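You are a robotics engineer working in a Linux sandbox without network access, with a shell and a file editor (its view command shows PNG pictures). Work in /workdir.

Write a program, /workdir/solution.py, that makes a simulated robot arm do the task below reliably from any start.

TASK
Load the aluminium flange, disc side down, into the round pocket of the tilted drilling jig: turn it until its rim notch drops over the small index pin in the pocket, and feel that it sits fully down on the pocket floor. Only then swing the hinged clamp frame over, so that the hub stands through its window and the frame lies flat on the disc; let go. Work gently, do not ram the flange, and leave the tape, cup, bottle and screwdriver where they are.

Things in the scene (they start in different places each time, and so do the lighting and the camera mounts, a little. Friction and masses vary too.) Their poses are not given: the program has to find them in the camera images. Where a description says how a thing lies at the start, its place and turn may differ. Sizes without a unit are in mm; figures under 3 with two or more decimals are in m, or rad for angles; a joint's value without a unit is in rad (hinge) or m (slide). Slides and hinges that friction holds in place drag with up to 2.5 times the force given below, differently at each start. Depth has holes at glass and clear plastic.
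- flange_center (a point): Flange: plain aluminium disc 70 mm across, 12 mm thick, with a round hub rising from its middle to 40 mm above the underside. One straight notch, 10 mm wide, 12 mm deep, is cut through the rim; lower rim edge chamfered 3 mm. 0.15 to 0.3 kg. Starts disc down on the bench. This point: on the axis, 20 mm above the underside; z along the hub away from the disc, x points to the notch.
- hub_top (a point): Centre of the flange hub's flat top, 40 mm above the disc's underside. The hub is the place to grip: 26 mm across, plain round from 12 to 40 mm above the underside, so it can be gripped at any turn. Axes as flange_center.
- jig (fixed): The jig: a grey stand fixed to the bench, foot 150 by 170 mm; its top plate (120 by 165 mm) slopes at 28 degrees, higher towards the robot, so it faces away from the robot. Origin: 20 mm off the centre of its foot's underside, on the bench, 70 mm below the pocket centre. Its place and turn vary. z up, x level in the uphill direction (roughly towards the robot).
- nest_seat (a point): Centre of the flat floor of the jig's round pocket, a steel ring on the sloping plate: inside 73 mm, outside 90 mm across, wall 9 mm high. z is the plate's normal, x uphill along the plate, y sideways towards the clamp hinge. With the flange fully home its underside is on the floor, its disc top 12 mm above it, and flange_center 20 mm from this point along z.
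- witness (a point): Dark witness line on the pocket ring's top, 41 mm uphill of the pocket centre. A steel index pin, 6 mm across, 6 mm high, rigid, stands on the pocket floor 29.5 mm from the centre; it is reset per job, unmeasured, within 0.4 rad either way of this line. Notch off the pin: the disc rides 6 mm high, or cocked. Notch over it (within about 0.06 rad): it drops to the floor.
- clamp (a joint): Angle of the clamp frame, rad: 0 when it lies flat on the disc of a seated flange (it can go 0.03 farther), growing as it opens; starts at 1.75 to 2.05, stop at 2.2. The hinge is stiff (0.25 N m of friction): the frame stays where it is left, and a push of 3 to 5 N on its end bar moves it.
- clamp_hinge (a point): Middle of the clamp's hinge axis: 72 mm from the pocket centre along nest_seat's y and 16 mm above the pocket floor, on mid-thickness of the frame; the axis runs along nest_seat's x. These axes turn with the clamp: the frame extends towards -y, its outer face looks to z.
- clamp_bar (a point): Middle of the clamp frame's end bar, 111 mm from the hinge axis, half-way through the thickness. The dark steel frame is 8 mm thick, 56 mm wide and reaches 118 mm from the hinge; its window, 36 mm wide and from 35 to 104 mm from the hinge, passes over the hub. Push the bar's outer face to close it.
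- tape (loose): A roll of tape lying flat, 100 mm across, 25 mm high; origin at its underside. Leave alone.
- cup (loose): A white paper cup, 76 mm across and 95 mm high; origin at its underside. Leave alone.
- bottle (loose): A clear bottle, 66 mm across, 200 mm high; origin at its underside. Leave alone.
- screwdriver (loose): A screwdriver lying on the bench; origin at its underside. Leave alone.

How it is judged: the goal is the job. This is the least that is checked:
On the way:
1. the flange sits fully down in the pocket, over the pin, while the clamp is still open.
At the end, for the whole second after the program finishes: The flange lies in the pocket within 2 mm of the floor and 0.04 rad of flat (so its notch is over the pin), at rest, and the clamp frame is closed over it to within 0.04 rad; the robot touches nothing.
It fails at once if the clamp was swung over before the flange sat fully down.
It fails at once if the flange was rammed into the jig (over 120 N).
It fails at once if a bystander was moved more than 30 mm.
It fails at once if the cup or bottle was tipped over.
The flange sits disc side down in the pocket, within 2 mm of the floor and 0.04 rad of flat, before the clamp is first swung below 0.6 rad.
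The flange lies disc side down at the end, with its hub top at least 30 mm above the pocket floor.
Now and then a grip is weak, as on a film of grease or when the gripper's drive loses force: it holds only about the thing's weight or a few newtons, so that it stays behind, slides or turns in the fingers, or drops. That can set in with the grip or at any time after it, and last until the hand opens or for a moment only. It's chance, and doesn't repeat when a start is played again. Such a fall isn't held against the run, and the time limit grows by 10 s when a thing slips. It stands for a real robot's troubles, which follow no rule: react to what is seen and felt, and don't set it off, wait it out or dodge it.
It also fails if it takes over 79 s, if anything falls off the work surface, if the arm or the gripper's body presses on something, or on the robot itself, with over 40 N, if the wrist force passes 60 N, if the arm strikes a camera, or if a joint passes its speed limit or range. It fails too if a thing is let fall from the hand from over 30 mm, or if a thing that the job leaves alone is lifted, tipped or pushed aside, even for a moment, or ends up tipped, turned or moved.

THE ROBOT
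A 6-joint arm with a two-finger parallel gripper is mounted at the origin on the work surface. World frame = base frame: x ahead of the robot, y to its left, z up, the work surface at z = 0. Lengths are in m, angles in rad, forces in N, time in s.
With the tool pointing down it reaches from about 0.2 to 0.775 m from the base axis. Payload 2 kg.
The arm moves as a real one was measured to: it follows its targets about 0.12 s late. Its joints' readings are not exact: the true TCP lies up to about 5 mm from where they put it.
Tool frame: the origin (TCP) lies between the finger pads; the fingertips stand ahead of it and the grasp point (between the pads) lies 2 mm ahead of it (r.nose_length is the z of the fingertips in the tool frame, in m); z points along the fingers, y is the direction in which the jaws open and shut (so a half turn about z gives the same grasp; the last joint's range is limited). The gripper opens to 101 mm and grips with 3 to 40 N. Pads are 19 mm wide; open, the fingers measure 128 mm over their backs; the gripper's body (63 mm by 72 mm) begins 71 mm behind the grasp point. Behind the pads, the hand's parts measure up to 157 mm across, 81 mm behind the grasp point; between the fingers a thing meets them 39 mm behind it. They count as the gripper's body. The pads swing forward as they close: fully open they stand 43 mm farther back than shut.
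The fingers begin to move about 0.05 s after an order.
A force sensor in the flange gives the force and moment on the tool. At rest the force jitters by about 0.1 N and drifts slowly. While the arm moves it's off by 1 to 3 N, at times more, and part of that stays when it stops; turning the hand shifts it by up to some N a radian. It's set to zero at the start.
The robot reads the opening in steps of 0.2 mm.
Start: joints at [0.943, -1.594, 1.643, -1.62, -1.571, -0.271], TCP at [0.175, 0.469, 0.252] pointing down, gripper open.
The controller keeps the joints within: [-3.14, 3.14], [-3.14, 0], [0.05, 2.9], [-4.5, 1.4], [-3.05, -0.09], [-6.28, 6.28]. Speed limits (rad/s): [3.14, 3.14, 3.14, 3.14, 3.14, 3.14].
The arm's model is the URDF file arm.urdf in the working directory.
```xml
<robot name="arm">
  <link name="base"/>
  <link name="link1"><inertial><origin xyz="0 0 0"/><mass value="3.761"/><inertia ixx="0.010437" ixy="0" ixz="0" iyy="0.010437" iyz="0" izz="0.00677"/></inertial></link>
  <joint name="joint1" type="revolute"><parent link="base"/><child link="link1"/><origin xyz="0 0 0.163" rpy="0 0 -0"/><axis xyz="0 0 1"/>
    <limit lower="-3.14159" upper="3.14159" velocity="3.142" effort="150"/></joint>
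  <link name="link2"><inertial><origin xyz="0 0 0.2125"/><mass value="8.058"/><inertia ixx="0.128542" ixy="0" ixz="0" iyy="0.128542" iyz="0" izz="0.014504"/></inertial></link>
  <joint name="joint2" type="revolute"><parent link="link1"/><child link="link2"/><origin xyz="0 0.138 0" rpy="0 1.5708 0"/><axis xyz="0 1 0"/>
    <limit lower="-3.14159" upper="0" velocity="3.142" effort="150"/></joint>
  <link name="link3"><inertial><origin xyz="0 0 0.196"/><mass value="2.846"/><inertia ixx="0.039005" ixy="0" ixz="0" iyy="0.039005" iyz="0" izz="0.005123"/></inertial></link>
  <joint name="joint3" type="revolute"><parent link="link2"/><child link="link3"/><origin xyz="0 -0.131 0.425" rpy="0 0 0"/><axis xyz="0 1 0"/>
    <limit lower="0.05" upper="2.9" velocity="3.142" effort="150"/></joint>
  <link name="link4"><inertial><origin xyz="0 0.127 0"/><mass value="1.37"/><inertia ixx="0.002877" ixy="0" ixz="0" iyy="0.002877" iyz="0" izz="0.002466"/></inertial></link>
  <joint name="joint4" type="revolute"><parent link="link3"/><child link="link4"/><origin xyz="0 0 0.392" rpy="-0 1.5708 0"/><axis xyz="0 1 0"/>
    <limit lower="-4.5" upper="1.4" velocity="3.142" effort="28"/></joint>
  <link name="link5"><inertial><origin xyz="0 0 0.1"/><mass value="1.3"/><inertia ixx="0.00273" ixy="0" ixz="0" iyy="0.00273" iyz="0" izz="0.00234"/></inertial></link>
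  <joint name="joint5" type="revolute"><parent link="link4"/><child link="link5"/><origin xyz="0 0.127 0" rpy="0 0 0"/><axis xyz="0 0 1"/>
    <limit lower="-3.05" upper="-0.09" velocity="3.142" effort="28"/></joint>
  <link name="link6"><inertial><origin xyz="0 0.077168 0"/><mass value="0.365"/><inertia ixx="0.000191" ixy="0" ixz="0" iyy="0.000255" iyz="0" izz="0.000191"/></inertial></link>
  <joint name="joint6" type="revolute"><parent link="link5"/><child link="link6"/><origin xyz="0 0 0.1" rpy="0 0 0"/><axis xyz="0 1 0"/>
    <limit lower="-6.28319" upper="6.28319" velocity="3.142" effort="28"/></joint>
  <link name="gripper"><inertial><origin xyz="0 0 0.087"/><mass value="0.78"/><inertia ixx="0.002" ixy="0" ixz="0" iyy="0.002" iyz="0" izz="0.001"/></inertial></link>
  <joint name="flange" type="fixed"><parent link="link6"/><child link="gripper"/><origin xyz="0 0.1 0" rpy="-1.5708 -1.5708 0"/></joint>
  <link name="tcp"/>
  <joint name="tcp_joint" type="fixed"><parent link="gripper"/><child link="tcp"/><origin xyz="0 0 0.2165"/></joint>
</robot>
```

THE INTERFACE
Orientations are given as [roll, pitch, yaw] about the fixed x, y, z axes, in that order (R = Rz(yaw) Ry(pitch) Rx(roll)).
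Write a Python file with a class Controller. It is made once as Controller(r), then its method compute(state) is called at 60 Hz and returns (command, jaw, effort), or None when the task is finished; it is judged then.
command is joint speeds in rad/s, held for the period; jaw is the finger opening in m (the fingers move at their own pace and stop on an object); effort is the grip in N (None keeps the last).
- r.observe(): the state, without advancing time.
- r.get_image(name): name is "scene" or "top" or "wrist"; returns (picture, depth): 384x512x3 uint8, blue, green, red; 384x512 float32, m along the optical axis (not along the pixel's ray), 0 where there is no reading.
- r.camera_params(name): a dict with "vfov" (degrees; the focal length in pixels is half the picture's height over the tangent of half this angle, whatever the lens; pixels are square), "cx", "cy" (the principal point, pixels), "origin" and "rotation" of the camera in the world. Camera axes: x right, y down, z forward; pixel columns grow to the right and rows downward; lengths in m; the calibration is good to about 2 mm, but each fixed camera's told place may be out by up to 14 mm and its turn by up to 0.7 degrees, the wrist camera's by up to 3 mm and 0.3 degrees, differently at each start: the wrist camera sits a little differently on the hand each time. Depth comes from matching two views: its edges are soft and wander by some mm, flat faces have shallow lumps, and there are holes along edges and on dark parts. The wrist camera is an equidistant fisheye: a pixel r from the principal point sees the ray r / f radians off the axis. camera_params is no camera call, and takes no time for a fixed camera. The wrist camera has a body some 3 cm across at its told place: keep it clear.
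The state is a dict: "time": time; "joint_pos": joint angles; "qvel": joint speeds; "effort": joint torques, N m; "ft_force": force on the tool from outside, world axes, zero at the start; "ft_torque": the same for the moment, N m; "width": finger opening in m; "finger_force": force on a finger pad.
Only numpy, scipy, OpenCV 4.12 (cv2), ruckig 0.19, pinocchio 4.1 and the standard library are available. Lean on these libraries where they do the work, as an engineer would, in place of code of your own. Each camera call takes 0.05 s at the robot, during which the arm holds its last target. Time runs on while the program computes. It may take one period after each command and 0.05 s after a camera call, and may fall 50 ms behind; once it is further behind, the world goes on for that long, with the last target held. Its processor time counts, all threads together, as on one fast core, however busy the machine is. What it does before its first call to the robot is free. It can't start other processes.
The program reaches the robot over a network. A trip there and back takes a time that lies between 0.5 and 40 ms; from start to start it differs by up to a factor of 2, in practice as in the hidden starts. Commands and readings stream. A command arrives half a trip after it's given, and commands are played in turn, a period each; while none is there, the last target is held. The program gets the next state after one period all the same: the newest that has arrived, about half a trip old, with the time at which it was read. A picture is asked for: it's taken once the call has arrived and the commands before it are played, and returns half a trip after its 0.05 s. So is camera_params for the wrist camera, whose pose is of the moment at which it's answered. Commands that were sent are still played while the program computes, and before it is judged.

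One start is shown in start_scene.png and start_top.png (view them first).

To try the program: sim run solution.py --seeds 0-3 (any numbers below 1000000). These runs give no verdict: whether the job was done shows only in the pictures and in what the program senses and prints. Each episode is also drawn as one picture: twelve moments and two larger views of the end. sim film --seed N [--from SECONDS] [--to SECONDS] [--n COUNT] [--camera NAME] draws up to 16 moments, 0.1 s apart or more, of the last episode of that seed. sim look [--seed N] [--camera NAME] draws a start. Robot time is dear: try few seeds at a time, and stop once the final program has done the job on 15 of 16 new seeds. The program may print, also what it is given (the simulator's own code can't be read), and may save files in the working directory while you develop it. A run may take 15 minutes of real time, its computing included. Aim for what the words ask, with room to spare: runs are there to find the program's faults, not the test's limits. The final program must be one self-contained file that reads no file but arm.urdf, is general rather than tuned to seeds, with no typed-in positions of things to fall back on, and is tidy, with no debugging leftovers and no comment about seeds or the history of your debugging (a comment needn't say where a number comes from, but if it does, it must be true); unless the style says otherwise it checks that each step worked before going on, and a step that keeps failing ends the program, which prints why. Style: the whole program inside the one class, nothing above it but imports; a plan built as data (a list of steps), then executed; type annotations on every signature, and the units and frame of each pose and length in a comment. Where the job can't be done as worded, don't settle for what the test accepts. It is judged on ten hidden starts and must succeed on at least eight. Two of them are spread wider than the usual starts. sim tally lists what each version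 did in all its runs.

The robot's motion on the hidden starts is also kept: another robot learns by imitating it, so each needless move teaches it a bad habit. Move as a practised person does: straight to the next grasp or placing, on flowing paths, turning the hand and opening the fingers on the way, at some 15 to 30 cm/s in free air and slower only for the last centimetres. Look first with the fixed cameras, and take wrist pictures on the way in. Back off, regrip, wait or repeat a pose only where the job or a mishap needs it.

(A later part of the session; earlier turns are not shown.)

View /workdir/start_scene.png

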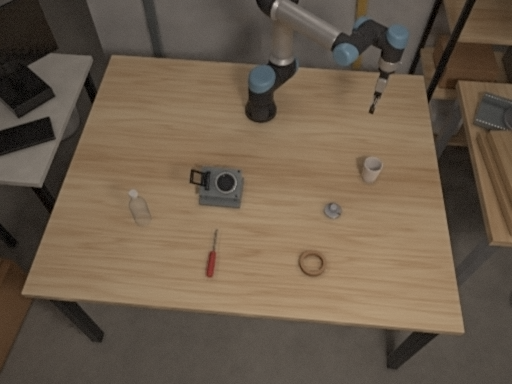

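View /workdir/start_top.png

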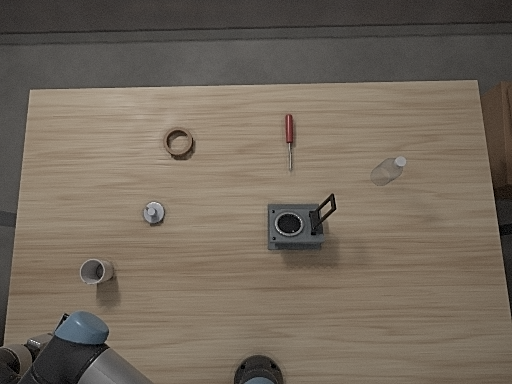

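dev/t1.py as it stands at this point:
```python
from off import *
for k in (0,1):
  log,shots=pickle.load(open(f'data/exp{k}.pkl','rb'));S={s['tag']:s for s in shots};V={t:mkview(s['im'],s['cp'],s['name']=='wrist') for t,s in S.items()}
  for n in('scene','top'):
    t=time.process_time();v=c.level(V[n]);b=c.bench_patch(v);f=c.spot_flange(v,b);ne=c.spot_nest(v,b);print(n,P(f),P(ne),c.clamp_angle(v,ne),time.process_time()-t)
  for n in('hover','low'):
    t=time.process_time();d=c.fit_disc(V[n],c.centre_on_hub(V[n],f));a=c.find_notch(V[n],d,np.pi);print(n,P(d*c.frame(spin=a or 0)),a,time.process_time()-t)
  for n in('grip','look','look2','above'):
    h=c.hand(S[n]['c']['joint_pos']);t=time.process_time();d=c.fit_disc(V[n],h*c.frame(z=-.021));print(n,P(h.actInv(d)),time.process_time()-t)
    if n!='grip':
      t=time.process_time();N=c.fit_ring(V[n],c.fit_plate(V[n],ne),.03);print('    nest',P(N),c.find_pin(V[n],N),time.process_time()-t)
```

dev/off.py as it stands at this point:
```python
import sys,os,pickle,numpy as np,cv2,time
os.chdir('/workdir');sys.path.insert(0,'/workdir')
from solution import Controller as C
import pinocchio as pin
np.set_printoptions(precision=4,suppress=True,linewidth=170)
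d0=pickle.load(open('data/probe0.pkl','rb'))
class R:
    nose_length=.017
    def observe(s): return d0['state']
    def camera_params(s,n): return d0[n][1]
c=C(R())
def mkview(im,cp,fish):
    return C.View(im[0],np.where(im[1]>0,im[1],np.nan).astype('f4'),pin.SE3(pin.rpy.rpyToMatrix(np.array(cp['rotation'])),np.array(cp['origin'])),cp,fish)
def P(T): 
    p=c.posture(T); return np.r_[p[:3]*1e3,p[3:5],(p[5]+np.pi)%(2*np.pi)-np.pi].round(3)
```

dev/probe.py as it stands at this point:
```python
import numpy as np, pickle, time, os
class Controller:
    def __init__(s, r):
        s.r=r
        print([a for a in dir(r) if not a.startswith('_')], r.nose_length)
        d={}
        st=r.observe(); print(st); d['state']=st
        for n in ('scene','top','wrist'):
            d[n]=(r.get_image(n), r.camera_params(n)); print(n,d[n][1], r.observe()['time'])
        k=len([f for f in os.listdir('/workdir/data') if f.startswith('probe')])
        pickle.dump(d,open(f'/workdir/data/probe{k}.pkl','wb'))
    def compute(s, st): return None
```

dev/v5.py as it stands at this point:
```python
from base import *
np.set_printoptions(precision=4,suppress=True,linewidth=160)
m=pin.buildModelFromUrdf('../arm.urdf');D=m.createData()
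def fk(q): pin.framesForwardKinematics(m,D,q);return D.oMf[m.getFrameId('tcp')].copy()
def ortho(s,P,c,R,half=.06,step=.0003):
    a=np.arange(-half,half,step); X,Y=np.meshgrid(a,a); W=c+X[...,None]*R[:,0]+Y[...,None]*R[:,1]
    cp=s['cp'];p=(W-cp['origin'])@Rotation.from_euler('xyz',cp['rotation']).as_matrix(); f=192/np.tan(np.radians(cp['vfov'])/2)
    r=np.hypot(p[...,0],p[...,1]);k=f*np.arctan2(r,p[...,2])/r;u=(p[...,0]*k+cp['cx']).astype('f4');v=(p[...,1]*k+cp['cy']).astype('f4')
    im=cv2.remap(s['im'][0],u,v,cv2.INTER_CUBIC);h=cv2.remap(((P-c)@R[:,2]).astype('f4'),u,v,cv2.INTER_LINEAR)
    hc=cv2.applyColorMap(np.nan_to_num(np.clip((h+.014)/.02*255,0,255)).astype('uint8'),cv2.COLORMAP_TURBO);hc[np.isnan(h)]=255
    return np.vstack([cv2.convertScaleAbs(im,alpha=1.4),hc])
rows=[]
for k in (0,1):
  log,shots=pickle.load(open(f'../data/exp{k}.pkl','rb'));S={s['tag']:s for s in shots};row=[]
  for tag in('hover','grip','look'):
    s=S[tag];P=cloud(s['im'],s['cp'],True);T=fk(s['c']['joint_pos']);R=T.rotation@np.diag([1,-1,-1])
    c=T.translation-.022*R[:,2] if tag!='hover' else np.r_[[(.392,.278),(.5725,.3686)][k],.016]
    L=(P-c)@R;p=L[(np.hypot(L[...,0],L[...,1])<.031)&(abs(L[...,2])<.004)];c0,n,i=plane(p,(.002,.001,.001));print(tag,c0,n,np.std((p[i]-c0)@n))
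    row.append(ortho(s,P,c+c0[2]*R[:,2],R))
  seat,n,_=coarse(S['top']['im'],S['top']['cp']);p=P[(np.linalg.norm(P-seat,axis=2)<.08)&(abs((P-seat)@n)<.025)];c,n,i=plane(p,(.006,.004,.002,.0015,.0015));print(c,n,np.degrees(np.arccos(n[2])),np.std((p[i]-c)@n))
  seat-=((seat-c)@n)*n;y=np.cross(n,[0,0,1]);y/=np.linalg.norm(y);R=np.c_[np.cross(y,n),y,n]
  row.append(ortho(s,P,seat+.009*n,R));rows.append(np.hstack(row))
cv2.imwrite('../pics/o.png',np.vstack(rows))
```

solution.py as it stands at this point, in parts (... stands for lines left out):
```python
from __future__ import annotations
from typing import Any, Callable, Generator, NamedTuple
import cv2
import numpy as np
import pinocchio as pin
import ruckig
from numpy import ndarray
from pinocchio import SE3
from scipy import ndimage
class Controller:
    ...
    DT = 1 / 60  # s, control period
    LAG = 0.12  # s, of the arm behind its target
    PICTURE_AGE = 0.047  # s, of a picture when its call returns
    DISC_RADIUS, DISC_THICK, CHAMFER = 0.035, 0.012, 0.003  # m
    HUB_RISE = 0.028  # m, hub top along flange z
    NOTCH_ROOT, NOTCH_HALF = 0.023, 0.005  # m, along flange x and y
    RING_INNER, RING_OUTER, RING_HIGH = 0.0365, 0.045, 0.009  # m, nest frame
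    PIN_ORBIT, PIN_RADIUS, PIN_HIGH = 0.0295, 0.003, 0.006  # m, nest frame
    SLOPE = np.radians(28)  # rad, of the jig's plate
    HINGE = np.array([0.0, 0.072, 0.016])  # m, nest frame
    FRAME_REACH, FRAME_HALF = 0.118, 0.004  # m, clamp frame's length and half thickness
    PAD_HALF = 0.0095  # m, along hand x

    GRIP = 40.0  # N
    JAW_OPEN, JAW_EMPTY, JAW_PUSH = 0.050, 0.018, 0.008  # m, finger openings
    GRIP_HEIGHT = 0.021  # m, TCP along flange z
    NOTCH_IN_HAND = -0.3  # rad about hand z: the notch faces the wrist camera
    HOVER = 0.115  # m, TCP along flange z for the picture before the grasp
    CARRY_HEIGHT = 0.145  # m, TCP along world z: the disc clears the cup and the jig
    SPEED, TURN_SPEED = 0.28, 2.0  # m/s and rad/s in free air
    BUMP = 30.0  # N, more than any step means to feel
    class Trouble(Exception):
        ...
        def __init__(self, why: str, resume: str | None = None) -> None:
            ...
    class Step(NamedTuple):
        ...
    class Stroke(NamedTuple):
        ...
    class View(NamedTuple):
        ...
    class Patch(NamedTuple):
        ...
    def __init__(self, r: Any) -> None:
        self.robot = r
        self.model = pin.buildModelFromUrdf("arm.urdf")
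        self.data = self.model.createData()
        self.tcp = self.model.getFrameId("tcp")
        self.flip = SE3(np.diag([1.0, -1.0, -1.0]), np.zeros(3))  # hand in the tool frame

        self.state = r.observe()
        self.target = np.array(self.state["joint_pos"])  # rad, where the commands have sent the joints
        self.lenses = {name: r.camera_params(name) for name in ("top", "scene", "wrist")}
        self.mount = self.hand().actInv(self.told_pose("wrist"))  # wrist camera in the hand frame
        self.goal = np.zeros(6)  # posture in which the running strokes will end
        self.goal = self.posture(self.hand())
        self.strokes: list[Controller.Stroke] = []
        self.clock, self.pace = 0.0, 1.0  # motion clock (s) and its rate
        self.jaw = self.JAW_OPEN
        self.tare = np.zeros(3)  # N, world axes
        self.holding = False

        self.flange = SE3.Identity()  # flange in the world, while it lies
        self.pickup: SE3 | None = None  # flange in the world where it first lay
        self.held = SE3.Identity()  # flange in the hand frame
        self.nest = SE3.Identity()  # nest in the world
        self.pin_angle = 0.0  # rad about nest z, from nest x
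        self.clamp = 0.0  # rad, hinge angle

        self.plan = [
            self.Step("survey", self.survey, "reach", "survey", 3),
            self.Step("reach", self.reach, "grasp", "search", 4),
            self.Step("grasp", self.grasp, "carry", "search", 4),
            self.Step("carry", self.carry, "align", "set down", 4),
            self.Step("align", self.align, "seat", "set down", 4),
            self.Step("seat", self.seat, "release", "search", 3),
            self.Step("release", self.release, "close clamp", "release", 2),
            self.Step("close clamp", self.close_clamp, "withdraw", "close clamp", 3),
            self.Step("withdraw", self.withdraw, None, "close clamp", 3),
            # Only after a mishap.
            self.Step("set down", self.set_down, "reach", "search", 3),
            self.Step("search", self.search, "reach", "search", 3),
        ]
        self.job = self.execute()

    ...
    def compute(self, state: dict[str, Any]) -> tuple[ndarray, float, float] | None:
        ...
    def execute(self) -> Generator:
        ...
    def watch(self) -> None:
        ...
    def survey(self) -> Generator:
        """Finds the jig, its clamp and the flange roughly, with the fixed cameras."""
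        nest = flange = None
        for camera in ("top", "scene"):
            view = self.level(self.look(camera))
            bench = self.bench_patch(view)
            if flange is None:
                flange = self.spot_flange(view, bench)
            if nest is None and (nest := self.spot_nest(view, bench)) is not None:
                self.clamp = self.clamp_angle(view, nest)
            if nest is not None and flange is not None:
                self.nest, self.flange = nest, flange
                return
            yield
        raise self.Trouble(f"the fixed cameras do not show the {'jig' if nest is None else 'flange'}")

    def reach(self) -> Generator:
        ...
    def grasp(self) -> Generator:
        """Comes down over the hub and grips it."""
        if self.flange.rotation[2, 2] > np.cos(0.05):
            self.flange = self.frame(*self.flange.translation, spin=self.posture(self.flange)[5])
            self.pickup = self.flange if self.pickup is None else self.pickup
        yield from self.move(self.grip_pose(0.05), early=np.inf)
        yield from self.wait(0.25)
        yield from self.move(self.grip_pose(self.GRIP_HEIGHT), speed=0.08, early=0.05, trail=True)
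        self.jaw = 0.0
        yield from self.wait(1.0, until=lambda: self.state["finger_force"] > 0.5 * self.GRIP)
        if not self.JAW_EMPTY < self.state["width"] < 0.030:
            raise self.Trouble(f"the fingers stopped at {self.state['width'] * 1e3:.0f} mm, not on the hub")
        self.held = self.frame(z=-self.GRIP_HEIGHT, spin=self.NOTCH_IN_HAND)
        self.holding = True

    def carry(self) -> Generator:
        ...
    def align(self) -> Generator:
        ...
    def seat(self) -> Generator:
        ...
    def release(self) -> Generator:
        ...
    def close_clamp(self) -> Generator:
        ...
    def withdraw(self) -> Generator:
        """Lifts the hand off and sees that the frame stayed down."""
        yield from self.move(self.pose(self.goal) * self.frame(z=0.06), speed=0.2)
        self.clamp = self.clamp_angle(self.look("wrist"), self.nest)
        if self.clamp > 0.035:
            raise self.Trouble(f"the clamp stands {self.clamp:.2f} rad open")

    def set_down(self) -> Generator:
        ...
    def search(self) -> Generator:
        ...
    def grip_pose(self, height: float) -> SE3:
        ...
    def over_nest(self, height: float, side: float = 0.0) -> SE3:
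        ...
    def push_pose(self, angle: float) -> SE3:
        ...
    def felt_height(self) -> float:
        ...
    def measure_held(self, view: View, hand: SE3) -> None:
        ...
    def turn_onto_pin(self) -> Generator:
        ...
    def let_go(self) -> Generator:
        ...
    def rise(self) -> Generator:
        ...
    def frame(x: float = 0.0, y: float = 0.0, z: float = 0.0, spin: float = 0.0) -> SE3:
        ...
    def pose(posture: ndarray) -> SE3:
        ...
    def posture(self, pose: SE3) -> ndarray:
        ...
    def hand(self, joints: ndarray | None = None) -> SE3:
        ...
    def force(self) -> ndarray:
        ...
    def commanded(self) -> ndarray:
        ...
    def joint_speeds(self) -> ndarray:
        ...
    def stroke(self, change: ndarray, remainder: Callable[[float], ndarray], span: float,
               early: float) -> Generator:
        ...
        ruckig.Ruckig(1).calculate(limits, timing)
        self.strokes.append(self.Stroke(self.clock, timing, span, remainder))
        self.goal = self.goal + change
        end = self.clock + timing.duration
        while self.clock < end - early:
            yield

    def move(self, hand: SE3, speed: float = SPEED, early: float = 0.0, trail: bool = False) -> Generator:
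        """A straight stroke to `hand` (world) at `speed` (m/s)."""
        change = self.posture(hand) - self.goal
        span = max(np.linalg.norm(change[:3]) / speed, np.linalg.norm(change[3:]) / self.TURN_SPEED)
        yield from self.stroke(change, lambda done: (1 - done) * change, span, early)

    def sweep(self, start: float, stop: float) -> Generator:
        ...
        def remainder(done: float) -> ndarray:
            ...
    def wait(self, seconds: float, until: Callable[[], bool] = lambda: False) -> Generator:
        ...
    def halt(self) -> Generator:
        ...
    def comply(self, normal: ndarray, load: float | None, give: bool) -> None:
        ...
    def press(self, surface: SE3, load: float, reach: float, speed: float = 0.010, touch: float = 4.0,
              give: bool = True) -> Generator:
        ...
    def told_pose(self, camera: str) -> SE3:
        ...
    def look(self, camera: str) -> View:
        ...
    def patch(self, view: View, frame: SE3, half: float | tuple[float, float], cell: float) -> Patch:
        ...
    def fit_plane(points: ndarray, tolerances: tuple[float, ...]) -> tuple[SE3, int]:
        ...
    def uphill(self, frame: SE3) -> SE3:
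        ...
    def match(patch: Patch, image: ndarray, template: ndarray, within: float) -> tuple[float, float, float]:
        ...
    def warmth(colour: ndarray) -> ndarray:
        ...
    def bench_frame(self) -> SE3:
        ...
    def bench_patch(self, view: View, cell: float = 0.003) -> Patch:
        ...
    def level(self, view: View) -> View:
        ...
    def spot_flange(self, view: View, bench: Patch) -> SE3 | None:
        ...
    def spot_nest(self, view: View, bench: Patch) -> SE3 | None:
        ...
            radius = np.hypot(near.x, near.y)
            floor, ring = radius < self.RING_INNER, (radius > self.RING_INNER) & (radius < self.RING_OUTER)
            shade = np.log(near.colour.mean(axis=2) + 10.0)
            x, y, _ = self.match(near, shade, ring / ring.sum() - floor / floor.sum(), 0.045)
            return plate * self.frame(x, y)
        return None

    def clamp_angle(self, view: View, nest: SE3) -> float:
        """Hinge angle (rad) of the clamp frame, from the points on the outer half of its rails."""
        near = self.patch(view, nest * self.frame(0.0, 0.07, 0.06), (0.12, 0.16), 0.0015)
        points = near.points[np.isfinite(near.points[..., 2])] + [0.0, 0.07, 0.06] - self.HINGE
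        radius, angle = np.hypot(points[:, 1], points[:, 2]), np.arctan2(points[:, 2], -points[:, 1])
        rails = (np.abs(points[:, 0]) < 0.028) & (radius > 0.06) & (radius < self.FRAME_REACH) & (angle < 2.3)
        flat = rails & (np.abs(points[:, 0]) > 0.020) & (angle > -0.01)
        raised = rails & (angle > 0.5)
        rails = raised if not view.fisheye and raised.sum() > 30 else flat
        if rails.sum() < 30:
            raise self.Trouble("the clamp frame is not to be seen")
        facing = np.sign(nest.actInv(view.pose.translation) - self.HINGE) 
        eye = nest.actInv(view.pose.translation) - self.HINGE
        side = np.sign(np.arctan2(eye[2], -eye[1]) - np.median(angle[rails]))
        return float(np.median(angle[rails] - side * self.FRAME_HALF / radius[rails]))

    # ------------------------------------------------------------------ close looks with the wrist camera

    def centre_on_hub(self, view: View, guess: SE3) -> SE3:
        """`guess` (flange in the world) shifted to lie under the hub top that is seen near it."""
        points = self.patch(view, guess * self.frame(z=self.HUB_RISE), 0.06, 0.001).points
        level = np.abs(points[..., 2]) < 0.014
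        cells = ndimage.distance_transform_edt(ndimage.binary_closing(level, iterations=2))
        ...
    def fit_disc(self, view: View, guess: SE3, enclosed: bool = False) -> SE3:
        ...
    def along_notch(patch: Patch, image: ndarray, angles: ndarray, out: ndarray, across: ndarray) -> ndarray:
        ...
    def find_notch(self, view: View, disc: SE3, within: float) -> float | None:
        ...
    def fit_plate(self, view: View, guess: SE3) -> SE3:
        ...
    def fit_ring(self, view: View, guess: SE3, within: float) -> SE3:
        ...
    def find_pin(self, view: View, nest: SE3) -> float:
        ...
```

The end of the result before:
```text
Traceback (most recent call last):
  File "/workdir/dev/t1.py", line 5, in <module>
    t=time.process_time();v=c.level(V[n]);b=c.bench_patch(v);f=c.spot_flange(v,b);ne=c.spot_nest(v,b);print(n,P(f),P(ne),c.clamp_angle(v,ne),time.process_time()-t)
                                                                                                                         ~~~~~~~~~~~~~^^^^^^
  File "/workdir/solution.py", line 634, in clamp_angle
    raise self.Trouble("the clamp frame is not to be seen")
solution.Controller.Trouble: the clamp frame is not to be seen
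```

```bash
cd /workdir; wc -l solution.py; python3 - <<'E'
s=open('solution.py').read()
a=s.index('    def clamp_angle');b=s.index('    # ------------------------------------------------------------------ close looks')
s=s[:a]+'''    def clamp_angle(self, view: View, nest: SE3) -> float | None:
        """Hinge angle (rad) of the clamp frame, from the points on the outer half of its rails."""
        hinge = nest * self.frame(*self.HINGE)
        points = self.patch(view, hinge, (0.16, 0.16), 0.0015).points.reshape(-1, 3)
        radius, angle = np.hypot(points[:, 1], points[:, 2]), np.arctan2(points[:, 2], -points[:, 1])
        span = (np.abs(points[:, 0]) < 0.028) & (radius > 0.06) & (radius < self.FRAME_REACH)
        rails = span & (angle > (-0.01 if view.fisheye else 0.6)) & (angle < 2.4)
        if view.fisheye:  # Close enough to tell the rails from the hub between them.
            rails &= np.abs(points[:, 0]) > 0.020
        if rails.sum() < 30:
            return None
        eye = hinge.actInv(view.pose.translation)
        side = np.sign(np.arctan2(eye[2], -eye[1]) - np.median(angle[rails]))  # +1: the outer face is seen
        return float(np.median(angle[rails] - side * self.FRAME_HALF / radius[rails]))

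'''+s[b:]
s=s.replace("self.clamp = self.clamp_angle(view, nest)\n","self.clamp = self.clamp_angle(view, nest) or self.CLAMP_STOP\n")
s=s.replace("    PAD_HALF =","    CLAMP_STOP = 2.2  # rad\n    PAD_HALF =")
s=s.replace('''        self.clamp = self.clamp_angle(self.look("wrist"), self.nest)
        if self.clamp > 0.035:
            raise self.Trouble(f"the clamp stands {self.clamp:.2f} rad open")
''','''        angle = self.clamp_angle(self.look("wrist"), self.nest)
        self.clamp = self.CLAMP_STOP if angle is None else angle
        if self.clamp > 0.035:
            raise self.Trouble("the clamp frame is not seen lying on the disc")
''')
open('solution.py','w').write(s)
E
cd dev; python3 t1.py
```

```text
753 solution.py
scene [401.    273.     12.      0.      0.     -1.492] [556.773 109.062  69.47   -0.219   0.437  -2.676] None 0.11384282599999995
top [384.    282.     12.      0.      0.     -1.542] [541.485 119.021  73.762  -0.143   0.467  -2.844] 1.8107286388590644 0.07301676699999993
hover [391.35  275.401  16.304  -0.004  -0.001  -1.513] 0.02840734641020977 0.01073847799999994
low [391.292 275.046  16.183  -0.003   0.002  -1.498] 0.04340734641020978 0.011347828999999976
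grip [ -3.499   1.5   -22.049  -0.001   0.011   0.   ] 0.007534806000000005
look [ -4.497   1.499 -22.041   0.      0.02    0.   ] 0.007400995999999993
    nest [552.009 112.95   73.496  -0.148   0.455  -2.827] 0.054927509278059006 0.02261249799999998
look2 [ -3.999   2.    -22.181   0.001   0.017  -0.   ] 0.007619685999999959
    nest [551.738 112.827  73.672  -0.146   0.456  -2.832] 0.061776962131261826 0.02049910499999985
above [ -3.997   1.499 -21.978   0.006   0.022  -0.   ] 0.007824005999999883
    nest [551.91  112.808  73.465  -0.148   0.456  -2.828] 0.06723854690790176 0.020758567000000117
scene [565.    372.     12.      0.      0.     -2.242] [464.134 -72.78   69.57    0.086   0.481   2.965] None 0.024402019000000053
top [576.    369.     12.      0.      0.      2.858] [479.539 -74.873  71.092   0.111   0.476   2.913] 2.07942656661133 0.022703646999999938
hover [571.933 366.087  15.463   0.002  -0.008   2.867] 0.008407346410209751 0.009833588000000004
low [571.386 365.934  15.41   -0.002  -0.006   2.852] -0.006592653589790262 0.009485116999999876
grip [ -3.502  -1.499 -21.993  -0.003   0.007  -0.   ] 0.006230594999999894
look [ -4.502  -0.999 -22.201  -0.001  -0.002  -0.   ] 0.006271544999999934
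    nest [475.766 -73.445  72.04    0.14    0.462   2.848] -0.16902033984661102 0.017837083999999948
look2 [ -4.     -1.    -22.117  -0.001   0.     -0.   ] 0.006475854999999919
    nest [475.809 -73.454  72.122   0.14    0.461   2.847] -0.1623801290988922 0.016400492000000044
above [ -4.     -1.    -22.121   0.001   0.002   0.   ] 0.006044633999999993
    nest [476.081 -73.548  72.026   0.139   0.463   2.851] -0.15917697548866272 0.016344182999999957
```

```bash
cd /workdir; python3 - <<'E'
s=open('solution.py').read()
s=s.replace('''        yield from self.move(self.grip_pose(0.05), early=np.inf)
        yield from self.wait(0.25)
        yield from self.move(self.grip_pose(self.GRIP_HEIGHT), speed=0.08, early=0.05, trail=True)
''','''        yield from self.move(self.grip_pose(0.05), early=0.45)
        yield from self.move(self.grip_pose(self.GRIP_HEIGHT), speed=0.10, early=0.1)
''').replace(", trail: bool = False","")
open('solution.py','w').write(s)
E
cat > dev/tail.py <<'E'

import pickle, os, time
Base=Controller
class Controller(Base):
    INJ={}
    def __init__(s,r):
        s.rec=dict(log=[],views=[],ev=[]); s.cur=''
        super().__init__(r)
        def wrap(st):
            def g():
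                s.cur=st.name; s.rec['ev'].append((s.state['time'],st.name)); yield from st.action()
                if st.name in('carry','align'): print(f"  {st.name} held",s.fmt(s.held),'nest',s.fmt(s.nest),'pin %.3f'%s.pin_angle)
                if st.name=='survey': print('  survey',s.fmt(s.flange),s.fmt(s.nest),'clamp %.2f'%s.clamp)
                if st.name=='reach': print('  reach',s.fmt(s.flange))
                if st.name=='seat': print('  felt %.1f'%(s.felt_height()*1e3),s.force().round(1))
                if st.name in('close clamp','withdraw'): print('  clamp %.3f'%s.clamp, '%.1f'%(s.push_pose(0.0).actInv(s.hand()).translation[2]*1e3))
            return st._replace(action=g)
        s.plan=[wrap(p) for p in s.plan]
    def fmt(s,T):
        p=s.posture(T); return '[%.1f %.1f %.1f | %.3f %.3f %.3f]'%(*p[:3]*1e3,*p[3:5],(p[5]+np.pi)%(2*np.pi)-np.pi)
    def look(s,cam):
        v=super().look(cam)
        s.rec['views'].append(dict(step=s.cur,cam=cam,t=s.state['time'],pic=v.picture,dep=v.depth.astype('f4'),pose=v.pose.homogeneous,lens=v.lens,hand=s.hand_at_picture.homogeneous,held=s.held.homogeneous,nest=s.nest.homogeneous,flange=s.flange.homogeneous,pin=s.pin_angle)); return v
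    def compute(s,st):
        out=super().compute(st)
        s.rec['log'].append((st,s.commanded(),s.hand().homogeneous,s.force(),s.cur))
        if out is None:
            k=len([f for f in os.listdir('/workdir/data') if f.startswith('run')])
            pickle.dump(s.rec,open(f'/workdir/data/run{k}.pkl','wb')); print('  run',k,' '.join(f'{n}@{t:.1f}' for t,n in s.rec['ev']))
        return out
E
cat > dev/go.sh <<'E'
cd /workdir; cat solution.py dev/tail.py $2 > dev/dbg.py; sim run dev/dbg.py --seeds $1
E
sh dev/go.sh 1-3
```

```text
seed 1: ran (14.93 s)
  peaks (forces smoothed over 0.04 s; joint_speed as a share of its limit): {'wrist_N': 14.07, 'joint_speed': 0.7}
  printed:
      survey [384.0 282.0 12.0 | 0.000 0.000 -1.542] [541.5 119.0 73.8 | -0.143 0.467 -2.844] clamp 1.81
      reach [393.7 277.5 16.2 | 0.008 -0.008 -1.493]
      carry held [-1.1 1.4 -21.5 | 0.000 0.000 -0.225] nest [551.8 112.6 74.0 | -0.150 0.456 -2.824] pin 0.048
      align held [-0.0 1.7 -21.4 | 0.000 0.000 -0.330] nest [551.8 111.9 73.7 | -0.150 0.456 -2.824] pin 0.048
      felt 0.4 [1.7 0.8 3.3]
      clamp 0.000 -1.9
      clamp -0.002 55.8
    The flange is seated and the clamp is closed.
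      run 0 survey@0.0 reach@0.0 grasp@1.4 carry@2.8 align@4.2 seat@5.9 release@7.3 close clamp@7.5 withdraw@12.7
seed 2: ran (16.08 s)
  peaks (forces smoothed over 0.04 s; joint_speed as a share of its limit): {'wrist_N': 15.21, 'joint_speed': 0.72}
  printed:
      survey [576.0 369.0 12.0 | 0.000 0.000 2.858] [479.5 -74.9 71.1 | 0.111 0.476 2.913] clamp 2.08
      reach [573.4 370.0 15.6 | -0.002 -0.019 2.887]
      carry held [-0.4 -1.4 -21.6 | 0.000 0.000 -0.270] nest [476.4 -75.1 71.4 | 0.138 0.463 2.853] pin -0.177
      align held [-0.4 -1.4 -21.4 | 0.000 0.000 -0.290] nest [476.5 -75.5 71.4 | 0.138 0.463 2.853] pin -0.177
      felt 0.4 [2.  0.3 3.8]
      clamp 0.000 -0.3
      clamp -0.002 57.5
    The flange is seated and the clamp is closed.
      run 2 survey@0.0 reach@0.0 grasp@1.7 carry@3.1 align@5.1 seat@6.8 release@8.2 close clamp@8.4 withdraw@13.9
seed 3: ran (15.23 s)
  peaks (forces smoothed over 0.04 s; joint_speed as a share of its limit): {'wrist_N': 16.62, 'joint_speed': 0.71}
  printed:
      survey [561.0 177.0 12.0 | 0.000 0.000 2.808] [525.6 -8.8 72.0 | -0.032 0.488 -3.075] clamp 1.95
      reach [559.7 175.6 17.2 | -0.002 -0.013 2.802]
      carry held [-0.6 -0.3 -22.1 | 0.000 0.000 -0.265] nest [524.3 -10.7 74.6 | -0.036 0.480 -3.066] pin 0.182
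      align held [-0.1 -0.5 -21.9 | 0.000 0.000 -0.300] nest [524.1 -11.4 74.3 | -0.036 0.480 -3.066] pin 0.182
      felt 0.4 [1.2 0.7 4.1]
      clamp 0.000 -1.8
      clamp 0.003 55.8
    The flange is seated and the clamp is closed.
      run 1 survey@0.0 reach@0.0 grasp@1.9 carry@3.4 align@4.4 seat@6.1 release@7.5 close clamp@7.8 withdraw@13.0
seed 1 drawn, picture: /workdir/pics/film_7_1.png
seed 2 drawn, picture: /workdir/pics/film_7_2.png
seed 3 drawn, picture: /workdir/pics/film_7_3.png
3 run
```

View /workdir/pics/film_7_1.png

```bash
cd /workdir/dev; cat > ov.py <<'E'
from off import *
def vw(v): return C.View(v['pic'],v['dep'],pin.SE3(v['pose']),v['lens'],v['cam']=='wrist')
def draw(V,T,kind,pa=0):
    cell=.00025;p=c.patch(V,T,.048,cell);im=cv2.convertScaleAbs(p.colour,alpha=1.4);n=im.shape[0]//2
    def dot(x,y): cv2.circle(im,(int(round(n+x/cell)),int(round(n+y/cell))),1,(0,0,255),-1)
    for r in ([.035] if kind=='d' else [.0365,.045]):
        for a in np.arange(0,6.28,.15): dot(r*np.cos(a),r*np.sin(a))
    if kind=='d':
        for x in(.023,.027,.031,.035,.039): dot(x,.005);dot(x,-.005)
    else:
        e=T.actInv(V.pose.translation);q=np.array([.0295*np.cos(pa),.0295*np.sin(pa),-.003]);q=q+(e-q)*.003/(e[2]+.003);dot(q[0],q[1])
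    return im
if __name__=='__main__':
  rows=[]
  for k in map(int,sys.argv[1:]):
    rec=pickle.load(open(f'data/run{k}.pkl','rb'));row=[];W={v['step']:v for v in rec['views']}
    v=W['reach'];V=vw(v);d=c.fit_disc(V,c.centre_on_hub(V,pin.SE3(v['flange'])));row.append(draw(V,d*c.frame(spin=c.find_notch(V,d,np.pi)),'d'))
    for st in('carry','align'):
        v=W[st];V=vw(v);c.held=pin.SE3(v['held']);h=pin.SE3(v['hand']);c.measure_held(V,h);row.append(draw(V,h*c.held,'d'))
        N=pin.SE3(v['nest']);N=c.fit_ring(V,c.fit_plate(V,N),.03) if st=='carry' else c.fit_ring(V,N,.006)
        if st=='carry':pa=c.find_pin(V,N)
        row.append(draw(V,N*c.frame(z=.009),'r',pa))
    rows.append(np.hstack(row))
  cv2.imwrite('pics/o.png',np.vstack(rows))
E
python3 ov.py 0 2 1
python3 -c "
import pickle,cv2,numpy as np
r=pickle.load(open('../data/run0.pkl','rb'));I=[v['pic'] for v in r['views']];cv2.imwrite('../pics/w0.png',np.vstack([np.hstack(I[:3]),np.hstack(I[3:6])]))"
```

View /workdir/pics/o.png

View /workdir/pics/w0.png

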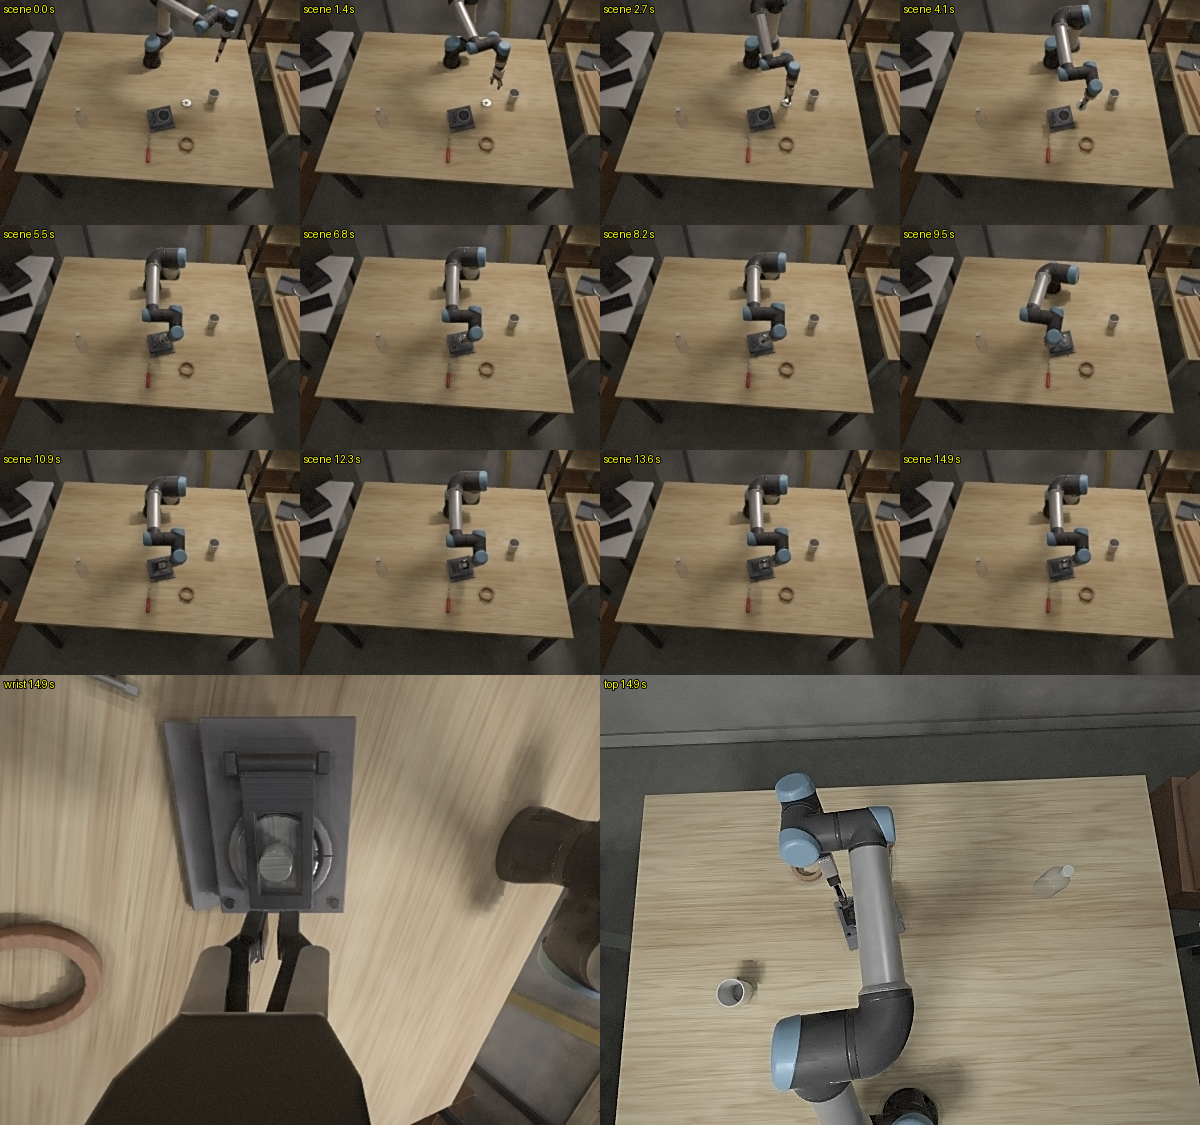

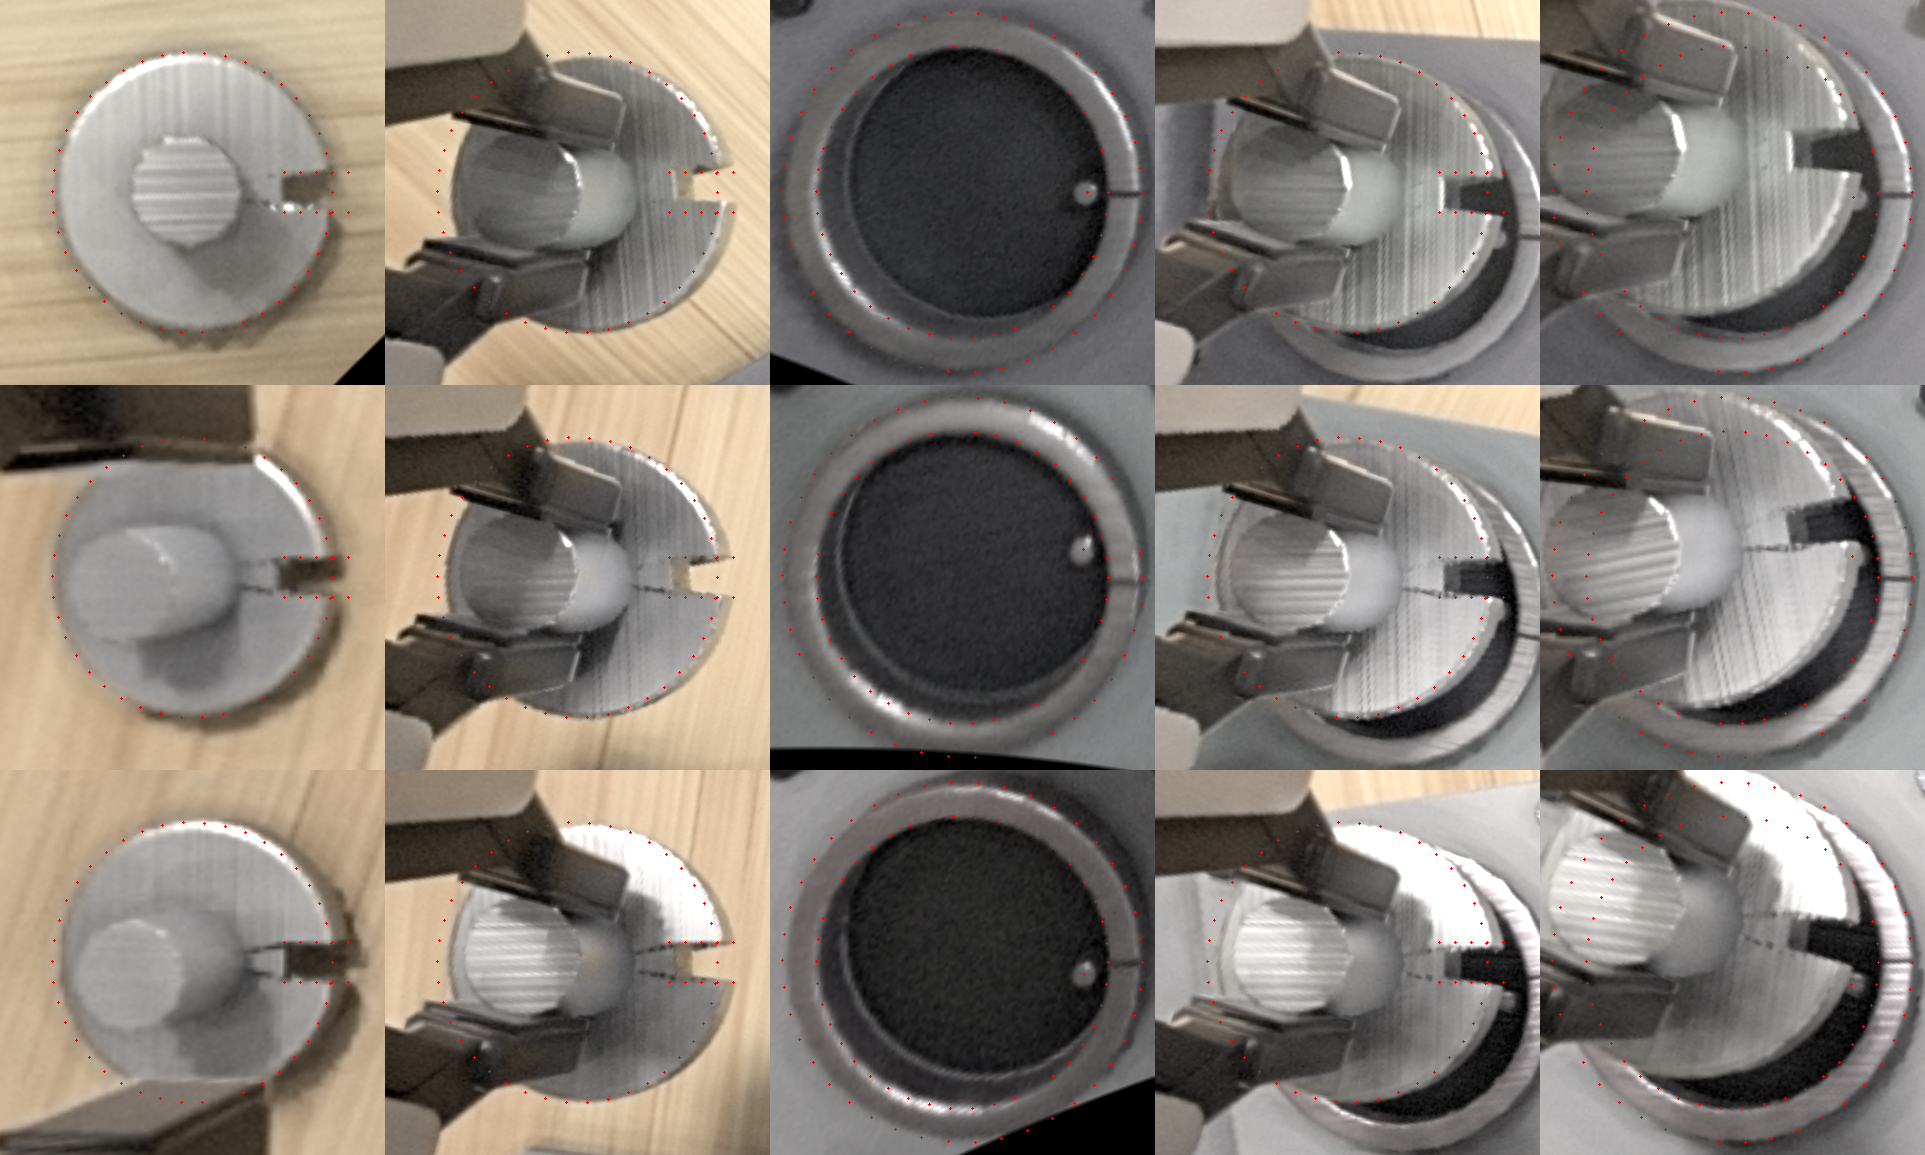

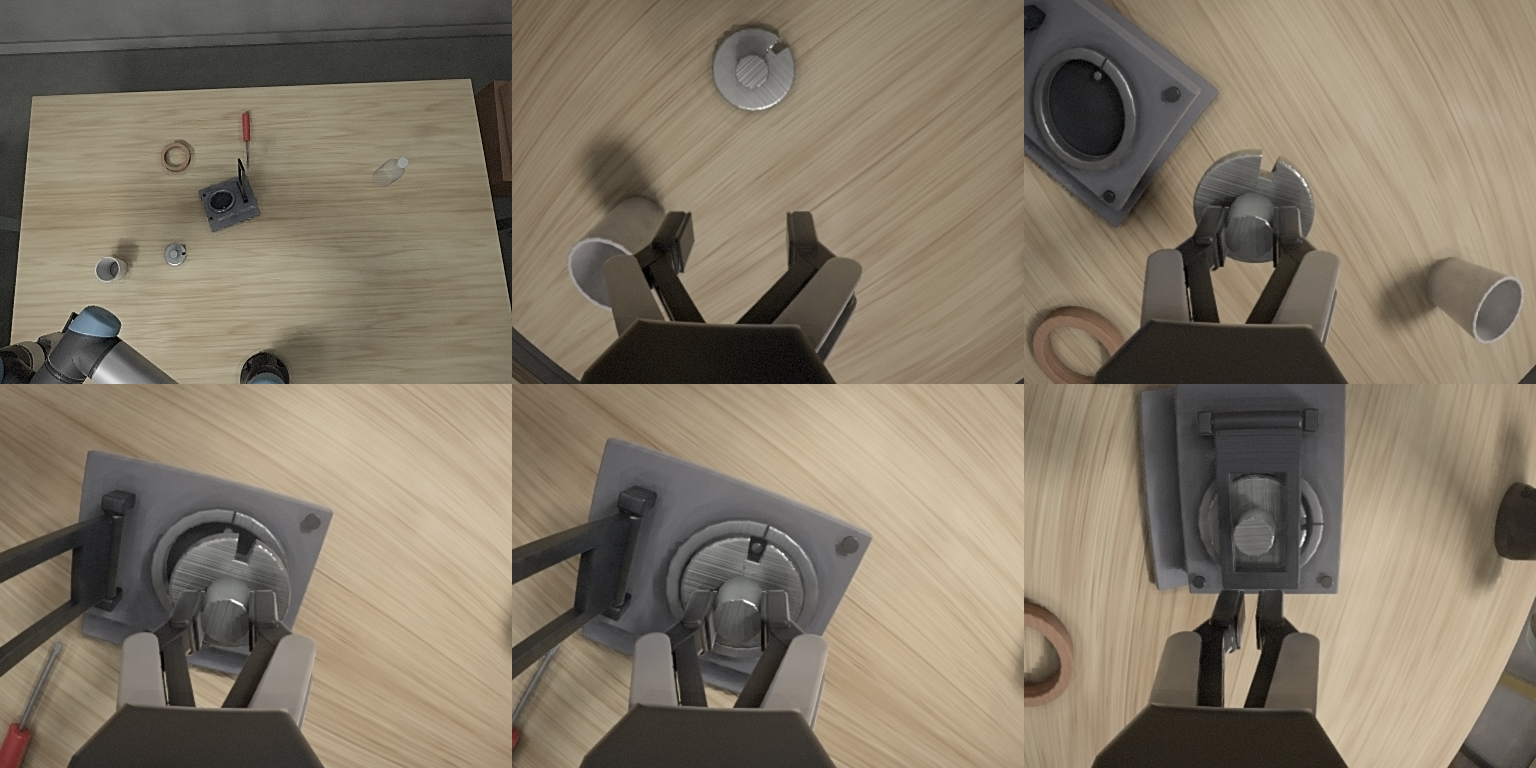

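```bash
cd /workdir/dev; cat > pl.py <<'E'
import pickle,sys,numpy as np,cv2
ims=[]
for k in map(int,sys.argv[1:]):
    r=pickle.load(open(f'/workdir/data/run{k}.pkl','rb'));L=r['log']
    t=np.array([l[0]['time'] for l in L]);X=np.array([l[2][:3,3] for l in L]);F=np.array([l[3] for l in L]);w=np.array([l[0]['width'] for l in L]);ff=np.array([l[0]['finger_force'] for l in L])
    v=np.r_[0,0,np.linalg.norm(X[4:]-X[:-4],axis=1)/np.maximum(t[4:]-t[:-4],1e-3),0,0]
    N=r['views'][-1]['nest'][:3,:3];Fn=F@N
    im=np.full((400,1600,3),255,'u1');sx=1580/t[-1]
    for y in range(0,400,50): cv2.line(im,(0,y),(1600,y),(225,)*3)
    def pl(y,c): cv2.polylines(im,[np.c_[t*sx,350-y].astype('i4')],0,c,1,cv2.LINE_AA)
    pl(v*1000,(0,0,0));pl(Fn[:,2]*10,(0,0,255));pl(np.hypot(Fn[:,0],Fn[:,1])*10,(0,160,255));pl(X[:,2]*1000,(255,0,0));pl(w*1000,(0,160,0));pl(ff,(255,0,255))
    for i,(tt,n) in enumerate(r['ev']): cv2.line(im,(int(tt*sx),0),(int(tt*sx),400),(180,)*3);cv2.putText(im,f'{n} {tt:.1f}',(int(tt*sx),12+14*(i%3)),0,.4,(0,0,0))
    ims.append(im)
cv2.imwrite('/workdir/pics/pl.png',np.vstack(ims))
E
python3 pl.py 0 2 1
```

View /workdir/pics/pl.png

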